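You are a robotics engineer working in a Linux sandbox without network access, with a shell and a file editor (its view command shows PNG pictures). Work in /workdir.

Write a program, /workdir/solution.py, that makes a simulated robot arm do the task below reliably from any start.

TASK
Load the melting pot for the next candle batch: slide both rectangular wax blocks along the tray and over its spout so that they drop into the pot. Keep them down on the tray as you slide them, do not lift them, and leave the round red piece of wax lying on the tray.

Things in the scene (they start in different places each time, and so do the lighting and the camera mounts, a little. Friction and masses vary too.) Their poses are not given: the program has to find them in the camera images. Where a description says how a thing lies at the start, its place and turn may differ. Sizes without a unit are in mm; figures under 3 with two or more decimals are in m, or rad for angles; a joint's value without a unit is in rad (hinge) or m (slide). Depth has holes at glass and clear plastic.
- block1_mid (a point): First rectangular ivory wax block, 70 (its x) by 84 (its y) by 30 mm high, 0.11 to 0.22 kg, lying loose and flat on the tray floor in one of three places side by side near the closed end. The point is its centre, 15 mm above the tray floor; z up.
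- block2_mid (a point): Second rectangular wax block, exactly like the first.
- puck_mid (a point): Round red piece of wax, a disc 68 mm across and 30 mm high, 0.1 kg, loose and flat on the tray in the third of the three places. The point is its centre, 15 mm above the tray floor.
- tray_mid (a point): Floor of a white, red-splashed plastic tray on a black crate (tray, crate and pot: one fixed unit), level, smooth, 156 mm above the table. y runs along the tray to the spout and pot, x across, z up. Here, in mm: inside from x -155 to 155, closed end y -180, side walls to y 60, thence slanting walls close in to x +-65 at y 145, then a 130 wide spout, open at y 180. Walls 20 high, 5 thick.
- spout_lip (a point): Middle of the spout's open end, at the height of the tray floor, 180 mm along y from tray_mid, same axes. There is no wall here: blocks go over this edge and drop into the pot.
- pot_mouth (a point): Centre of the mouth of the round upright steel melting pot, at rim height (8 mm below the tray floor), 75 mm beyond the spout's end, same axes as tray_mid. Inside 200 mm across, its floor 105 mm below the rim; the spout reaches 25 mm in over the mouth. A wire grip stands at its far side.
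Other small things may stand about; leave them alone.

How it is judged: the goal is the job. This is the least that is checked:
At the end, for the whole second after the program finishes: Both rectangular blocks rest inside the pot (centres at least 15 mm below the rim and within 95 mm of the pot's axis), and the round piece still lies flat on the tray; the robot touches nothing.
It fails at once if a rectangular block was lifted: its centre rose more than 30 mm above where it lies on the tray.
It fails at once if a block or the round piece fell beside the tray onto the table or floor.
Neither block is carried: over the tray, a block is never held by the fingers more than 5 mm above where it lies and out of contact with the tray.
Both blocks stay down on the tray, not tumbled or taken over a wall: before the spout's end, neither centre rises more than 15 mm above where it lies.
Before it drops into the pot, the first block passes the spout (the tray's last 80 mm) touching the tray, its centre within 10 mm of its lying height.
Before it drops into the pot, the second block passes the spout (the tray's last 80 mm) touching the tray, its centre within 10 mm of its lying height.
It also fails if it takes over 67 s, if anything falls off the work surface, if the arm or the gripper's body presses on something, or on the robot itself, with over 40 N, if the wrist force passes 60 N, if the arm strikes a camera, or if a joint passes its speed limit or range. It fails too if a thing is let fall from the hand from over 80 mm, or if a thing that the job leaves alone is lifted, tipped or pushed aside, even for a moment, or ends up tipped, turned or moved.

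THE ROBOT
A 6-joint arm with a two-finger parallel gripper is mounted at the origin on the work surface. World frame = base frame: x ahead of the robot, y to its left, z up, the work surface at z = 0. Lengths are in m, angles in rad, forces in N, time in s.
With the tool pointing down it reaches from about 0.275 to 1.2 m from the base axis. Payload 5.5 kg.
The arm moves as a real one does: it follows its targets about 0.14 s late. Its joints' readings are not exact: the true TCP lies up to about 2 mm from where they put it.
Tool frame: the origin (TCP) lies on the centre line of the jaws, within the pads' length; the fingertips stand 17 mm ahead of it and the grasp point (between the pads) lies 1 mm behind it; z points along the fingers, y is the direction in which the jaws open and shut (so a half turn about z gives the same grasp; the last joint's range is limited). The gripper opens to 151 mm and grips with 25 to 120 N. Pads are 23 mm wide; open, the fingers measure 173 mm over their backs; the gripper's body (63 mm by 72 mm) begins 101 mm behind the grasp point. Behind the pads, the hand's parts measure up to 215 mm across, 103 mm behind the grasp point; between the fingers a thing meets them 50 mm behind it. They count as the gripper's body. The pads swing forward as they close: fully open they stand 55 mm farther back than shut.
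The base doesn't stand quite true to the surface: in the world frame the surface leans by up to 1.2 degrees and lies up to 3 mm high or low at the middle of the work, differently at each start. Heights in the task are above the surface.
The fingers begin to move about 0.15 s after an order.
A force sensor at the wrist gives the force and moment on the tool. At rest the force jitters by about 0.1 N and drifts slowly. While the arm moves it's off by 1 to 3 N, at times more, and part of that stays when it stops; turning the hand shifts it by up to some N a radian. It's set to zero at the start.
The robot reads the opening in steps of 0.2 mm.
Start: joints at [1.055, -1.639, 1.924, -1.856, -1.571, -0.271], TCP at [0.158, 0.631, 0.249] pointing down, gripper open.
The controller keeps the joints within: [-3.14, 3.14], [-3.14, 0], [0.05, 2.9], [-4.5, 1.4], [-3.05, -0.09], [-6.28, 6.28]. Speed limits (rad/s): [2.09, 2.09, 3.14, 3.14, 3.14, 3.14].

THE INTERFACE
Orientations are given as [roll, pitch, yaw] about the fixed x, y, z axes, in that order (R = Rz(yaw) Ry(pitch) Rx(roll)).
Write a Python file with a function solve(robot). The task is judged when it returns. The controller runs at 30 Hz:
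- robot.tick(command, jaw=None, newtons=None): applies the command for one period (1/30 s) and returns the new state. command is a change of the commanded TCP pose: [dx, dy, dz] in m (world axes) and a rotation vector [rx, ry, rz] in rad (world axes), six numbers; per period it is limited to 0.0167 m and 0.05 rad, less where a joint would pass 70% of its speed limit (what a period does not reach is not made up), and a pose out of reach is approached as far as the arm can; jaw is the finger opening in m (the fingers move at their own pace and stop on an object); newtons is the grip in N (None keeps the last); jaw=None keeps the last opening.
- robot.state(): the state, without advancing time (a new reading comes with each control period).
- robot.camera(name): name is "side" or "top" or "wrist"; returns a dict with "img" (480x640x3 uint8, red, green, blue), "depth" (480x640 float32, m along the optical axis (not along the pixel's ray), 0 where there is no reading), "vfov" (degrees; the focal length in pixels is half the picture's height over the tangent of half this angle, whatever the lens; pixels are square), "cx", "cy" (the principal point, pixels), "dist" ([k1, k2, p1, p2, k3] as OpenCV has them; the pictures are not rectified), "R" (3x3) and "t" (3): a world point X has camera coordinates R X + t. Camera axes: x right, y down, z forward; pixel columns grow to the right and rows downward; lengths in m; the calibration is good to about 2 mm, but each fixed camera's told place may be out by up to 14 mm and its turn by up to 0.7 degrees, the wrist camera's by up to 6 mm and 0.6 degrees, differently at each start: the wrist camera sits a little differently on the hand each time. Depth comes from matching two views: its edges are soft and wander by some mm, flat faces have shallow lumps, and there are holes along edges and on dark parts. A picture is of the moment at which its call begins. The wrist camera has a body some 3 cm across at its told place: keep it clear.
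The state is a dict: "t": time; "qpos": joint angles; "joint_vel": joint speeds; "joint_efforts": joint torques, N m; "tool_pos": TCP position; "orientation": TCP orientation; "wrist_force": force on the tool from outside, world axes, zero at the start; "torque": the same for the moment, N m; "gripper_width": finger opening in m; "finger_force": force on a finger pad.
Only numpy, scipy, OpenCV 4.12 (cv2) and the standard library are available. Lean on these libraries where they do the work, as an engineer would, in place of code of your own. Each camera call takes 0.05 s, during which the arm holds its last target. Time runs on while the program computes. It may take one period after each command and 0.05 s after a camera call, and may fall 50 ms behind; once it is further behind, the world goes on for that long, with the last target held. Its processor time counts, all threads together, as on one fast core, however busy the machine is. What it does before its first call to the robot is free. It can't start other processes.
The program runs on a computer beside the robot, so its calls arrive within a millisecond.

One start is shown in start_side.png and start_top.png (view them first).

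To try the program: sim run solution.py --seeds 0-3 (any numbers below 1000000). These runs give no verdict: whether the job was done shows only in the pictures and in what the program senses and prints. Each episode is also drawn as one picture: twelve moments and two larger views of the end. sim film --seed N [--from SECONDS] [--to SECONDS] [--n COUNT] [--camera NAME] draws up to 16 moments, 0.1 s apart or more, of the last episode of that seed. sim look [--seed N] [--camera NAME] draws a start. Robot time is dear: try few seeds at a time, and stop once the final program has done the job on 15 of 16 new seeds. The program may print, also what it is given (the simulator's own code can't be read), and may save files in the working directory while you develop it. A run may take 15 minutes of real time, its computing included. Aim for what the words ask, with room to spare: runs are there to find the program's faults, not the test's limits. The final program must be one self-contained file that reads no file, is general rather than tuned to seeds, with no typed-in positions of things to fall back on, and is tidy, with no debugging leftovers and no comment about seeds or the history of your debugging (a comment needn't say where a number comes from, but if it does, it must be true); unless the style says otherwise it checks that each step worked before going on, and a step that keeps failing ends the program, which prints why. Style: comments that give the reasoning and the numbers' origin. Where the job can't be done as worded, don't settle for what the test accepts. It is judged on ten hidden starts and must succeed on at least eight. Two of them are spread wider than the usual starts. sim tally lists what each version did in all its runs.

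View /workdir/start_side.png

View /workdir/start_top.png

```bash
cd /workdir; ls -la; sim --help; sim run --help; sim look --help; nproc
```

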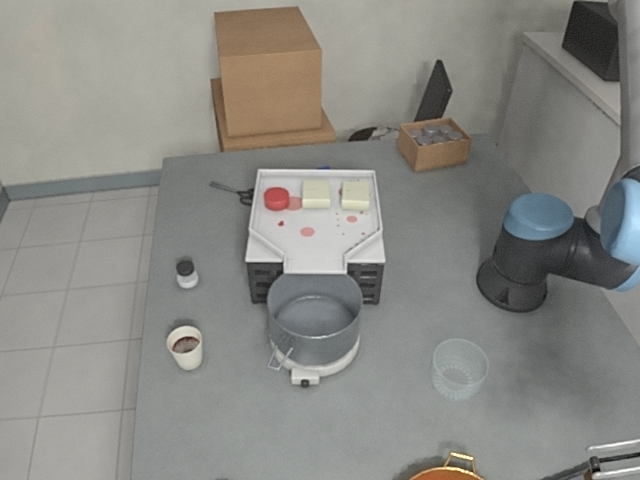

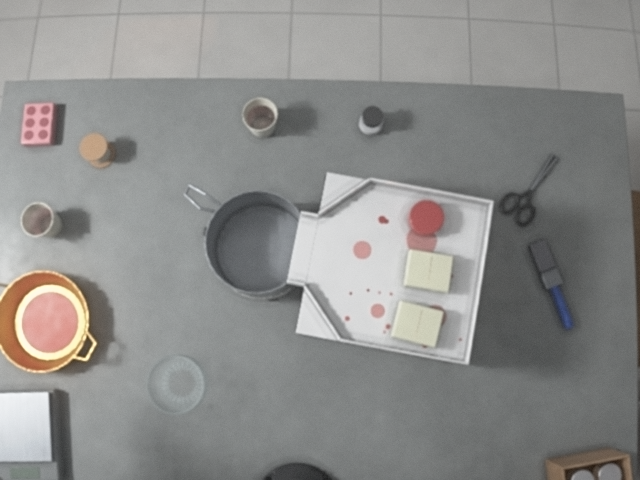

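```text
total 756
drwxr-xr-x  3 agent agent   4096 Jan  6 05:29 .
drwxr-xr-x 23 root  root    4096 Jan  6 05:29 ..
drwxr-xr-x  2 agent agent   4096 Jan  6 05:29 pics
-rw-r--r--  1 agent agent 381923 Jan  1  1970 start_side.png
-rw-r--r--  1 agent agent 374718 Jan  1  1970 start_top.png
usage: sim [-h] {run,look,film,tally} ...

positional arguments:
  {run,look,film,tally}

options:
  -h, --help            show this help message and exit
usage: sim run [-h] [--seeds SEEDS] [--film] program

positional arguments:
  program

options:
  -h, --help     show this help message and exit
  --seeds SEEDS
  --film
usage: sim look [-h] [--seed SEED] [--camera CAMERA]

options:
  -h, --help       show this help message and exit
  --seed SEED
  --camera CAMERA
4
```

```bash
cd /workdir; for s in 1 2 3 4 5 6; do sim look --seed $s --camera top; done; sim look --seed 1 --camera wrist; sim look --seed 1; ls pics; python3 -c "import numpy,scipy,cv2,sys;print(sys.version,numpy.__version__,scipy.__version__)"; python3 -c "import matplotlib"
```

```text
picture: /workdir/pics/look_1.png
picture: /workdir/pics/look_2.png
picture: /workdir/pics/look_3.png
picture: /workdir/pics/look_4.png
picture: /workdir/pics/look_5.png
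picture: /workdir/pics/look_6.png
picture: /workdir/pics/look_7.png
picture: /workdir/pics/look_8.png
look_1.png
look_2.png
look_3.png
look_4.png
look_5.png
look_6.png
look_7.png
look_8.png
3.13.15 (main, Aug  5 2026, 12:25:43) [GCC 15.3.0] 2.3.5 1.16.1
Traceback (most recent call last):
  File "<string>", line 1, in <module>
    import matplotlib
ModuleNotFoundError: No module named 'matplotlib'
```

```bash
cd /workdir; python3 -c "
import cv2,numpy as np
I=[cv2.resize(cv2.imread(f'pics/look_{i}.png'),(640,480)) for i in range(1,9)]
I.append(I[0]*0)
cv2.imwrite('m.png',np.vstack([np.hstack(I[i*3:i*3+3]) for i in range(3)]))"
```

View /workdir/m.png

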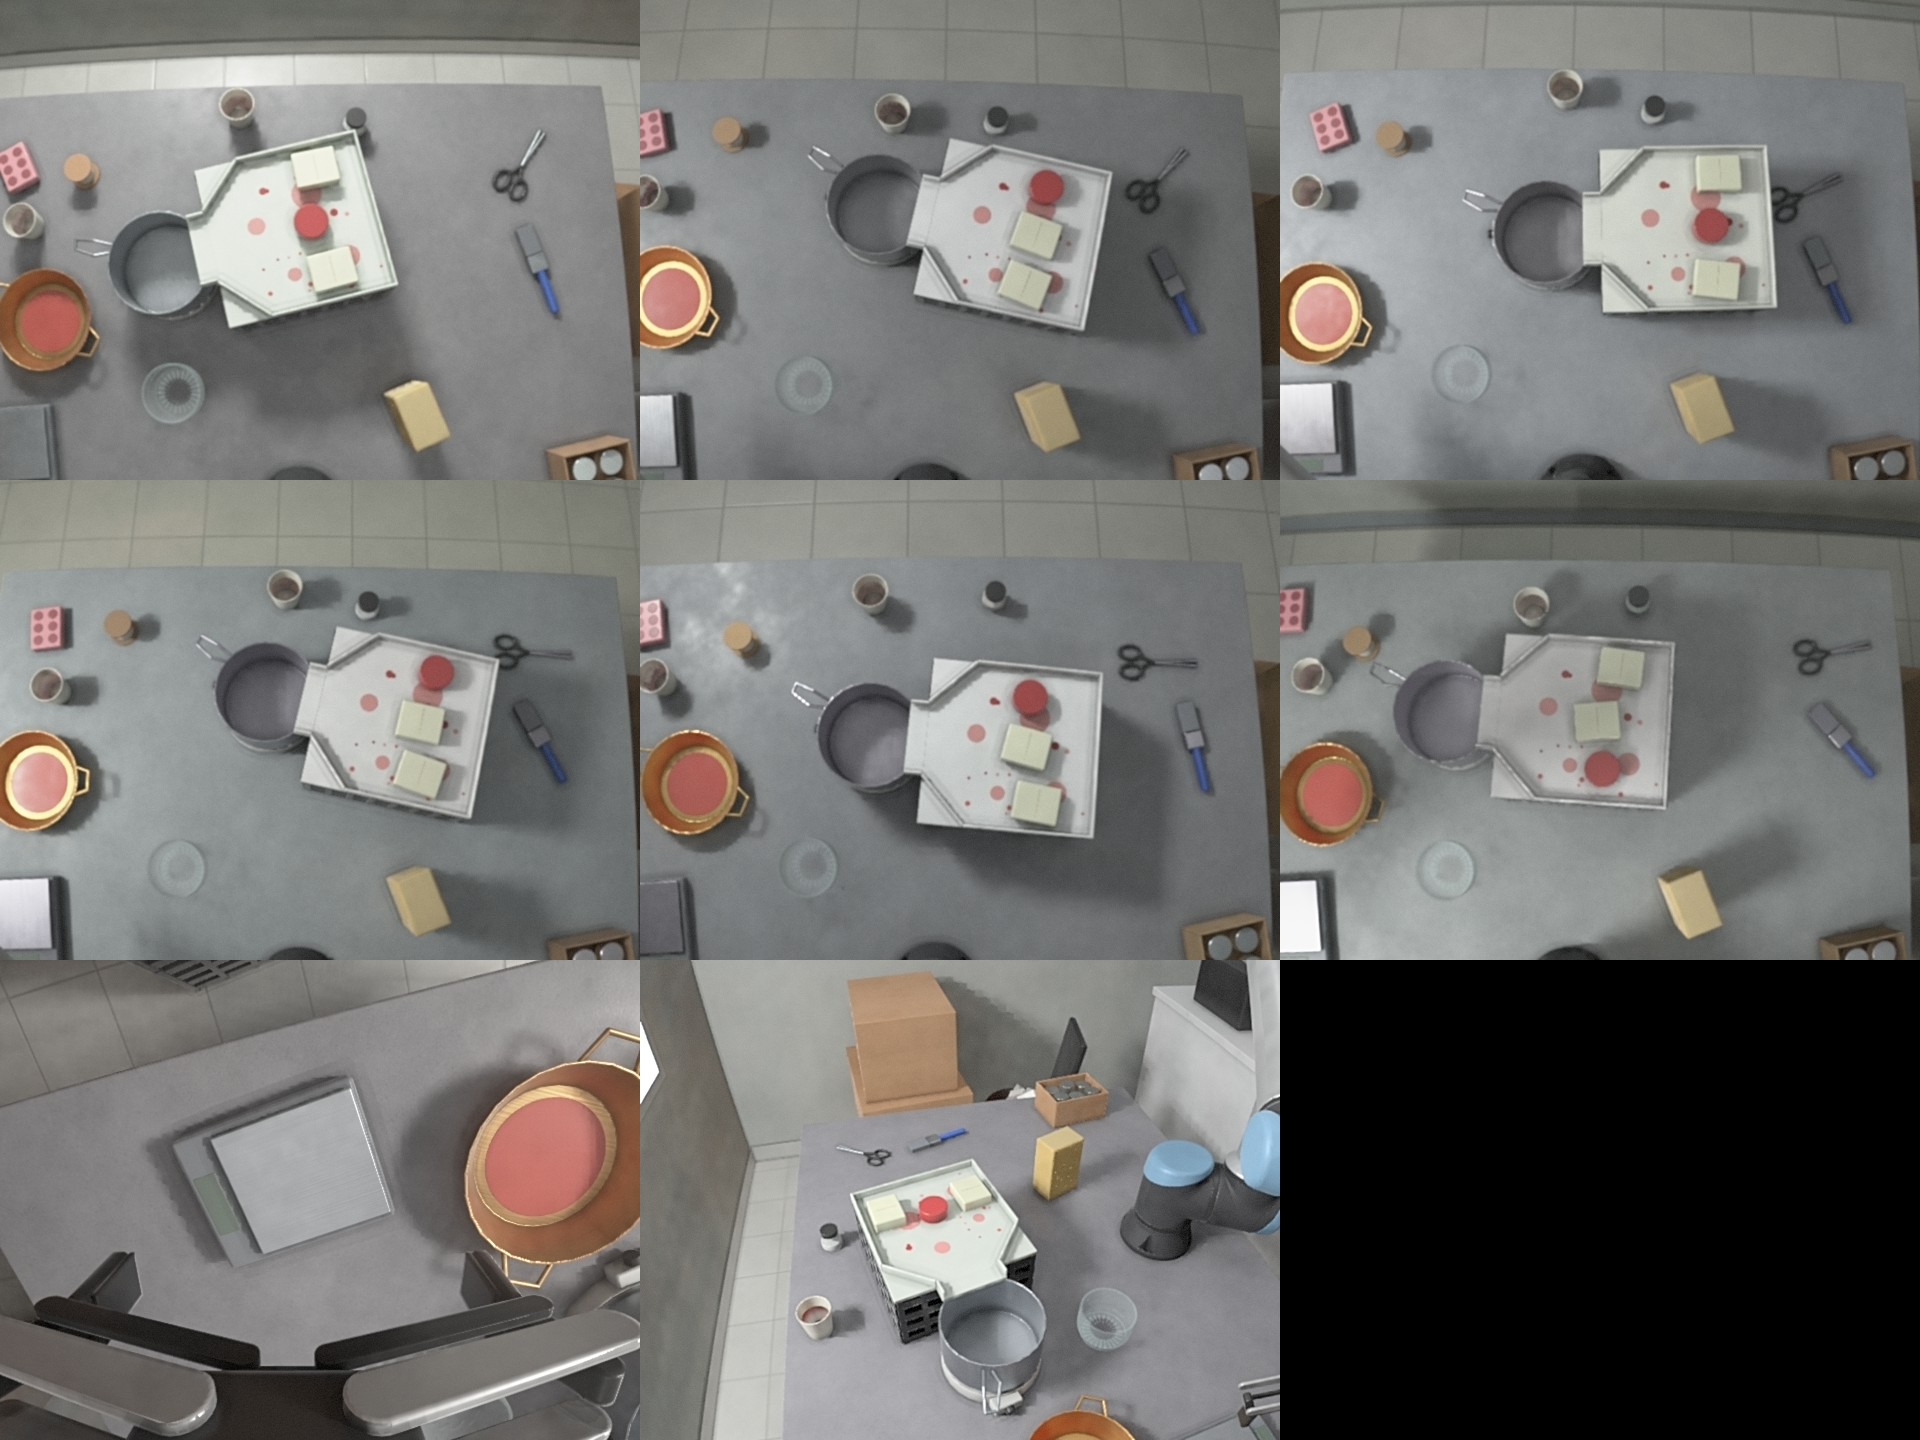

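```bash
cd /workdir; mkdir -p dev; cat > dev/grab.py <<'E'
import numpy as np, pickle, time
from scipy.spatial.transform import Rotation as Ro
def solve(robot):
    s=robot.state()
    d={n:robot.camera(n) for n in ("top","side","wrist")}
    d['s']=s
    R=Ro.from_euler('xyz',s['orientation']).as_matrix()
    w=d['wrist']; Rc=np.array(w['R']); c=-Rc.T@np.array(w['t'])
    np.set_printoptions(precision=4,suppress=True)
    print(s)
    print('cam in tool',R.T@(c-s['tool_pos']),'\n',R.T@Rc.T)
    for n in ("top","side","wrist"):
        k=d[n]; print(n,k['vfov'],k['cx'],k['cy'],k['dist'],-np.array(k['R']).T@k['t'])
    pickle.dump(d,open('/workdir/dev/g_%d.pkl'%(time.time_ns()//1000%10**11),'wb'))
E
sim run dev/grab.py --seeds 0-5; ls dev
```

```text
seed 0: ran (1.45 s)
  peaks (forces smoothed over 0.04 s; joint_speed as a share of its limit): {'wrist_N': 0.04, 'joint_speed': 0.0}
  printed:
    {'t': 0.0, 'qpos': array([ 1.055 , -1.6387,  1.9242, -1.8563, -1.5708, -0.271 ]), 'joint_vel': array([ 0.0009, -0.0007, -0.0021, -0.0006, -0.0017,  0.    ]), 'joint_efforts': array([  0.0912, -41.2426, -47.0275,  -4.5195,  -0.038 ,   0.0104]), 'tool_pos': array([0.1575, 0.6306, 0.249 ]), 'orientation': array([3.1416, 0.    , 1.326 ]), 'wrist_force': array([0., 0., 0.]), 'torque': array([-0.    , -0.0005,  0.0003]), 'finger_force': 0.0, 'gripper_width': 0.150738}
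    cam in tool [ 0.0981  0.0078 -0.2072] 
     [[-0.0011 -0.9335 -0.3585]
     [ 1.     -0.0007 -0.0011]
     [ 0.0008 -0.3585  0.9335]]
    top 41.998825081965435 312.61641523900437 254.41840550189528 [-0.1646  0.      0.      0.      0.    ] [ 0.3274 -0.0556  1.3268]
    side 50.338284460050986 323.8032354033279 238.24986462848588 [-0.1471  0.      0.      0.      0.    ] [0.6623 0.7912 0.9529]
    wrist 60.27371267777572 324.70835596924854 239.65759070826797 [-0.0392  0.      0.      0.      0.    ] [0.1889 0.724  0.4562]
seed 1: ran (1.45 s)
  peaks (forces smoothed over 0.04 s; joint_speed as a share of its limit): {'wrist_N': 0.04, 'joint_speed': 0.0}
  printed:
    {'t': 0.0, 'qpos': array([ 1.055 , -1.6387,  1.9242, -1.8563, -1.5708, -0.271 ]), 'joint_vel': array([-0.0003,  0.0003, -0.0024,  0.0006,  0.0019,  0.0015]), 'joint_efforts': array([ -0.8692, -39.7268, -47.3027,  -4.5734,  -0.0344,   0.0243]), 'tool_pos': array([0.1575, 0.6306, 0.249 ]), 'orientation': array([ 3.1416, -0.    ,  1.326 ]), 'wrist_force': array([0., 0., 0.]), 'torque': array([0.0053, 0.0035, 0.002 ]), 'finger_force': 0.0, 'gripper_width': 0.150738}
    cam in tool [ 0.0981  0.0078 -0.2072] 
     [[-0.0011 -0.9335 -0.3585]
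     [ 1.     -0.0007 -0.0011]
     [ 0.0008 -0.3585  0.9335]]
    top 41.998825081965435 312.61641523900437 254.41840550189528 [-0.1646  0.      0.      0.      0.    ] [ 0.3218 -0.0258  1.342 ]
    side 50.338284460050986 323.8032354033279 238.24986462848588 [-0.1471  0.      0.      0.      0.    ] [0.6776 0.8163 0.9526]
    wrist 60.27371267777572 324.70835596924854 239.65759070826797 [-0.0392  0.      0.      0.      0.    ] [0.1889 0.724  0.4562]
seed 2: ran (1.45 s)
  peaks (forces smoothed over 0.04 s; joint_speed as a share of its limit): {'wrist_N': 0.03, 'joint_speed': 0.0}
  printed:
    {'t': 0.0, 'qpos': array([ 1.055 , -1.6387,  1.9242, -1.8563, -1.5708, -0.271 ]), 'joint_vel': array([-0.0006, -0.0008,  0.0012,  0.0006,  0.0014, -0.0016]), 'joint_efforts': array([  0.3197, -41.6563, -46.9586,  -4.5063,  -0.0291,  -0.0188]), 'tool_pos': array([0.1575, 0.6306, 0.249 ]), 'orientation': array([3.1416, 0.    , 1.326 ]), 'wrist_force': array([0., 0., 0.]), 'torque': array([-0.0001,  0.0008,  0.0006]), 'finger_force': 0.0, 'gripper_width': 0.150738}
    cam in tool [ 0.0981  0.0078 -0.2072] 
     [[-0.0011 -0.9335 -0.3585]
     [ 1.     -0.0007 -0.0011]
     [ 0.0008 -0.3585  0.9335]]
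    top 41.998825081965435 312.61641523900437 254.41840550189528 [-0.1646  0.      0.      0.      0.    ] [ 0.3132 -0.0329  1.352 ]
    side 50.338284460050986 323.8032354033279 238.24986462848588 [-0.1471  0.      0.      0.      0.    ] [0.6568 0.8104 0.9914]
    wrist 60.27371267777572 324.70835596924854 239.65759070826797 [-0.0392  0.      0.      0.      0.    ] [0.1889 0.724  0.4562]
seed 3: ran (1.45 s)
  peaks (forces smoothed over 0.04 s; joint_speed as a share of its limit): {'wrist_N': 0.04, 'joint_speed': 0.0}
  printed:
    {'t': 0.0, 'qpos': array([ 1.055 , -1.6387,  1.9242, -1.8563, -1.5708, -0.271 ]), 'joint_vel': array([-0.0009,  0.0013, -0.0004,  0.0016, -0.0004, -0.0015]), 'joint_efforts': array([  1.0692, -41.768 , -46.9461,  -4.4736,   0.0403,  -0.0038]), 'tool_pos': array([0.1575, 0.6306, 0.249 ]), 'orientation': array([-3.1416, -0.    ,  1.326 ]), 'wrist_force': array([0., 0., 0.]), 'torque': array([-0.0041,  0.0006,  0.0032]), 'finger_force': 0.0, 'gripper_width': 0.150738}
    cam in tool [ 0.0981  0.0078 -0.2072] 
     [[-0.0011 -0.9335 -0.3585]
     [ 1.     -0.0007 -0.0011]
     [ 0.0008 -0.3585  0.9335]]
    top 41.998825081965435 312.61641523900437 254.41840550189528 [-0.1646  0.      0.      0.      0.    ] [ 0.3033 -0.0382  1.3463]
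    side 50.338284460050986 323.8032354033279 238.24986462848588 [-0.1471  0.      0.      0.      0.    ] [0.6225 0.8278 0.9508]
    wrist 60.27371267777572 324.70835596924854 239.65759070826797 [-0.0392  0.      0.      0.      0.    ] [0.1889 0.724  0.4562]
seed 4: ran (1.45 s)
  peaks (forces smoothed over 0.04 s; joint_speed as a share of its limit): {'wrist_N': 0.04, 'joint_speed': 0.0}
  printed:
    {'t': 0.0, 'qpos': array([ 1.055 , -1.6387,  1.9242, -1.8563, -1.5708, -0.271 ]), 'joint_vel': array([-0.0005,  0.0006, -0.0012, -0.0004, -0.001 ,  0.0004]), 'joint_efforts': array([ -0.6526, -39.7958, -47.3216,  -4.5669,  -0.0673,  -0.0144]), 'tool_pos': array([0.1575, 0.6306, 0.249 ]), 'orientation': array([3.1416, 0.    , 1.326 ]), 'wrist_force': array([0., 0., 0.]), 'torque': array([ 0.0007, -0.0014,  0.0064]), 'finger_force': 0.0, 'gripper_width': 0.150738}
    cam in tool [ 0.0981  0.0078 -0.2072] 
     [[-0.0011 -0.9335 -0.3585]
     [ 1.     -0.0007 -0.0011]
     [ 0.0008 -0.3585  0.9335]]
    top 41.998825081965435 312.61641523900437 254.41840550189528 [-0.1646  0.      0.      0.      0.    ] [ 0.318  -0.0368  1.3441]
    side 50.338284460050986 323.8032354033279 238.24986462848588 [-0.1471  0.      0.      0.      0.    ] [0.6884 0.7888 0.9692]
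    wrist 60.27371267777572 324.70835596924854 239.65759070826797 [-0.0392  0.      0.      0.      0.    ] [0.1889 0.724  0.4562]
seed 5: ran (1.45 s)
  peaks (forces smoothed over 0.04 s; joint_speed as a share of its limit): {'wrist_N': 0.05, 'joint_speed': 0.0}
  printed:
    {'t': 0.0, 'qpos': array([ 1.055 , -1.6387,  1.9242, -1.8563, -1.5708, -0.271 ]), 'joint_vel': array([ 0.0007,  0.002 , -0.0014, -0.0012,  0.0005, -0.0001]), 'joint_efforts': array([  0.1467, -41.8013, -46.9744,  -4.4807,  -0.0752,   0.0121]), 'tool_pos': array([0.1575, 0.6306, 0.249 ]), 'orientation': array([ 3.1416, -0.    ,  1.326 ]), 'wrist_force': array([0., 0., 0.]), 'torque': array([-0.0062, -0.0022, -0.0005]), 'finger_force': 0.0, 'gripper_width': 0.150738}
    cam in tool [ 0.0981  0.0078 -0.2072] 
     [[-0.0011 -0.9335 -0.3586]
     [ 1.     -0.0007 -0.0011]
     [ 0.0008 -0.3586  0.9335]]
    top 41.998825081965435 312.61641523900437 254.41840550189528 [-0.1646  0.      0.      0.      0.    ] [ 0.3141 -0.0409  1.3281]
    side 50.338284460050986 323.8032354033279 238.24986462848588 [-0.1471  0.      0.      0.      0.    ] [0.6408 0.7944 0.9798]
    wrist 60.27371267777572 324.70835596924854 239.65759070826797 [-0.0392  0.      0.      0.      0.    ] [0.1889 0.724  0.4562]
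6 run
g_13441293888.pkl
g_13441301247.pkl
g_13441398609.pkl
g_13441809474.pkl
g_13444586607.pkl
g_13444601302.pkl
grab.py
```

```bash
cd /workdir; cat > dev/hm.py <<'E'
import numpy as np, pickle, glob, cv2
def cloud(c):
    h,w=c['depth'].shape; f=h/2/np.tan(np.radians(c['vfov'])/2)
    K=np.array([[f,0,c['cx']],[0,f,c['cy']],[0,0,1]])
    uv=np.stack(np.meshgrid(np.arange(w),np.arange(h)),-1).astype(np.float32).reshape(-1,1,2)
    n=cv2.undistortPoints(uv,K,np.array(c['dist'])).reshape(h,w,2)
    P=np.dstack([n,np.ones((h,w))])*c['depth'][...,None]
    return (P-c['t'])@np.array(c['R'])
def hm(c,lo,hi):
    z=cloud(c)[...,2]; v=cv2.applyColorMap(np.clip((z-lo)/(hi-lo)*255,0,255).astype(np.uint8),cv2.COLORMAP_TURBO); v[c['depth']==0]=0
    return v
if __name__=='__main__':
    rows=[]
    for f in sorted(glob.glob('dev/g_*.pkl'))[:3]:
        d=pickle.load(open(f,'rb'))
        rows.append(np.hstack([d['top']['img'][...,::-1],hm(d['top'],.12,.2),hm(d['wrist'],.2,.35)]))
    cv2.imwrite('m.png',np.vstack(rows))
E
python3 dev/hm.py
```

View /workdir/m.png

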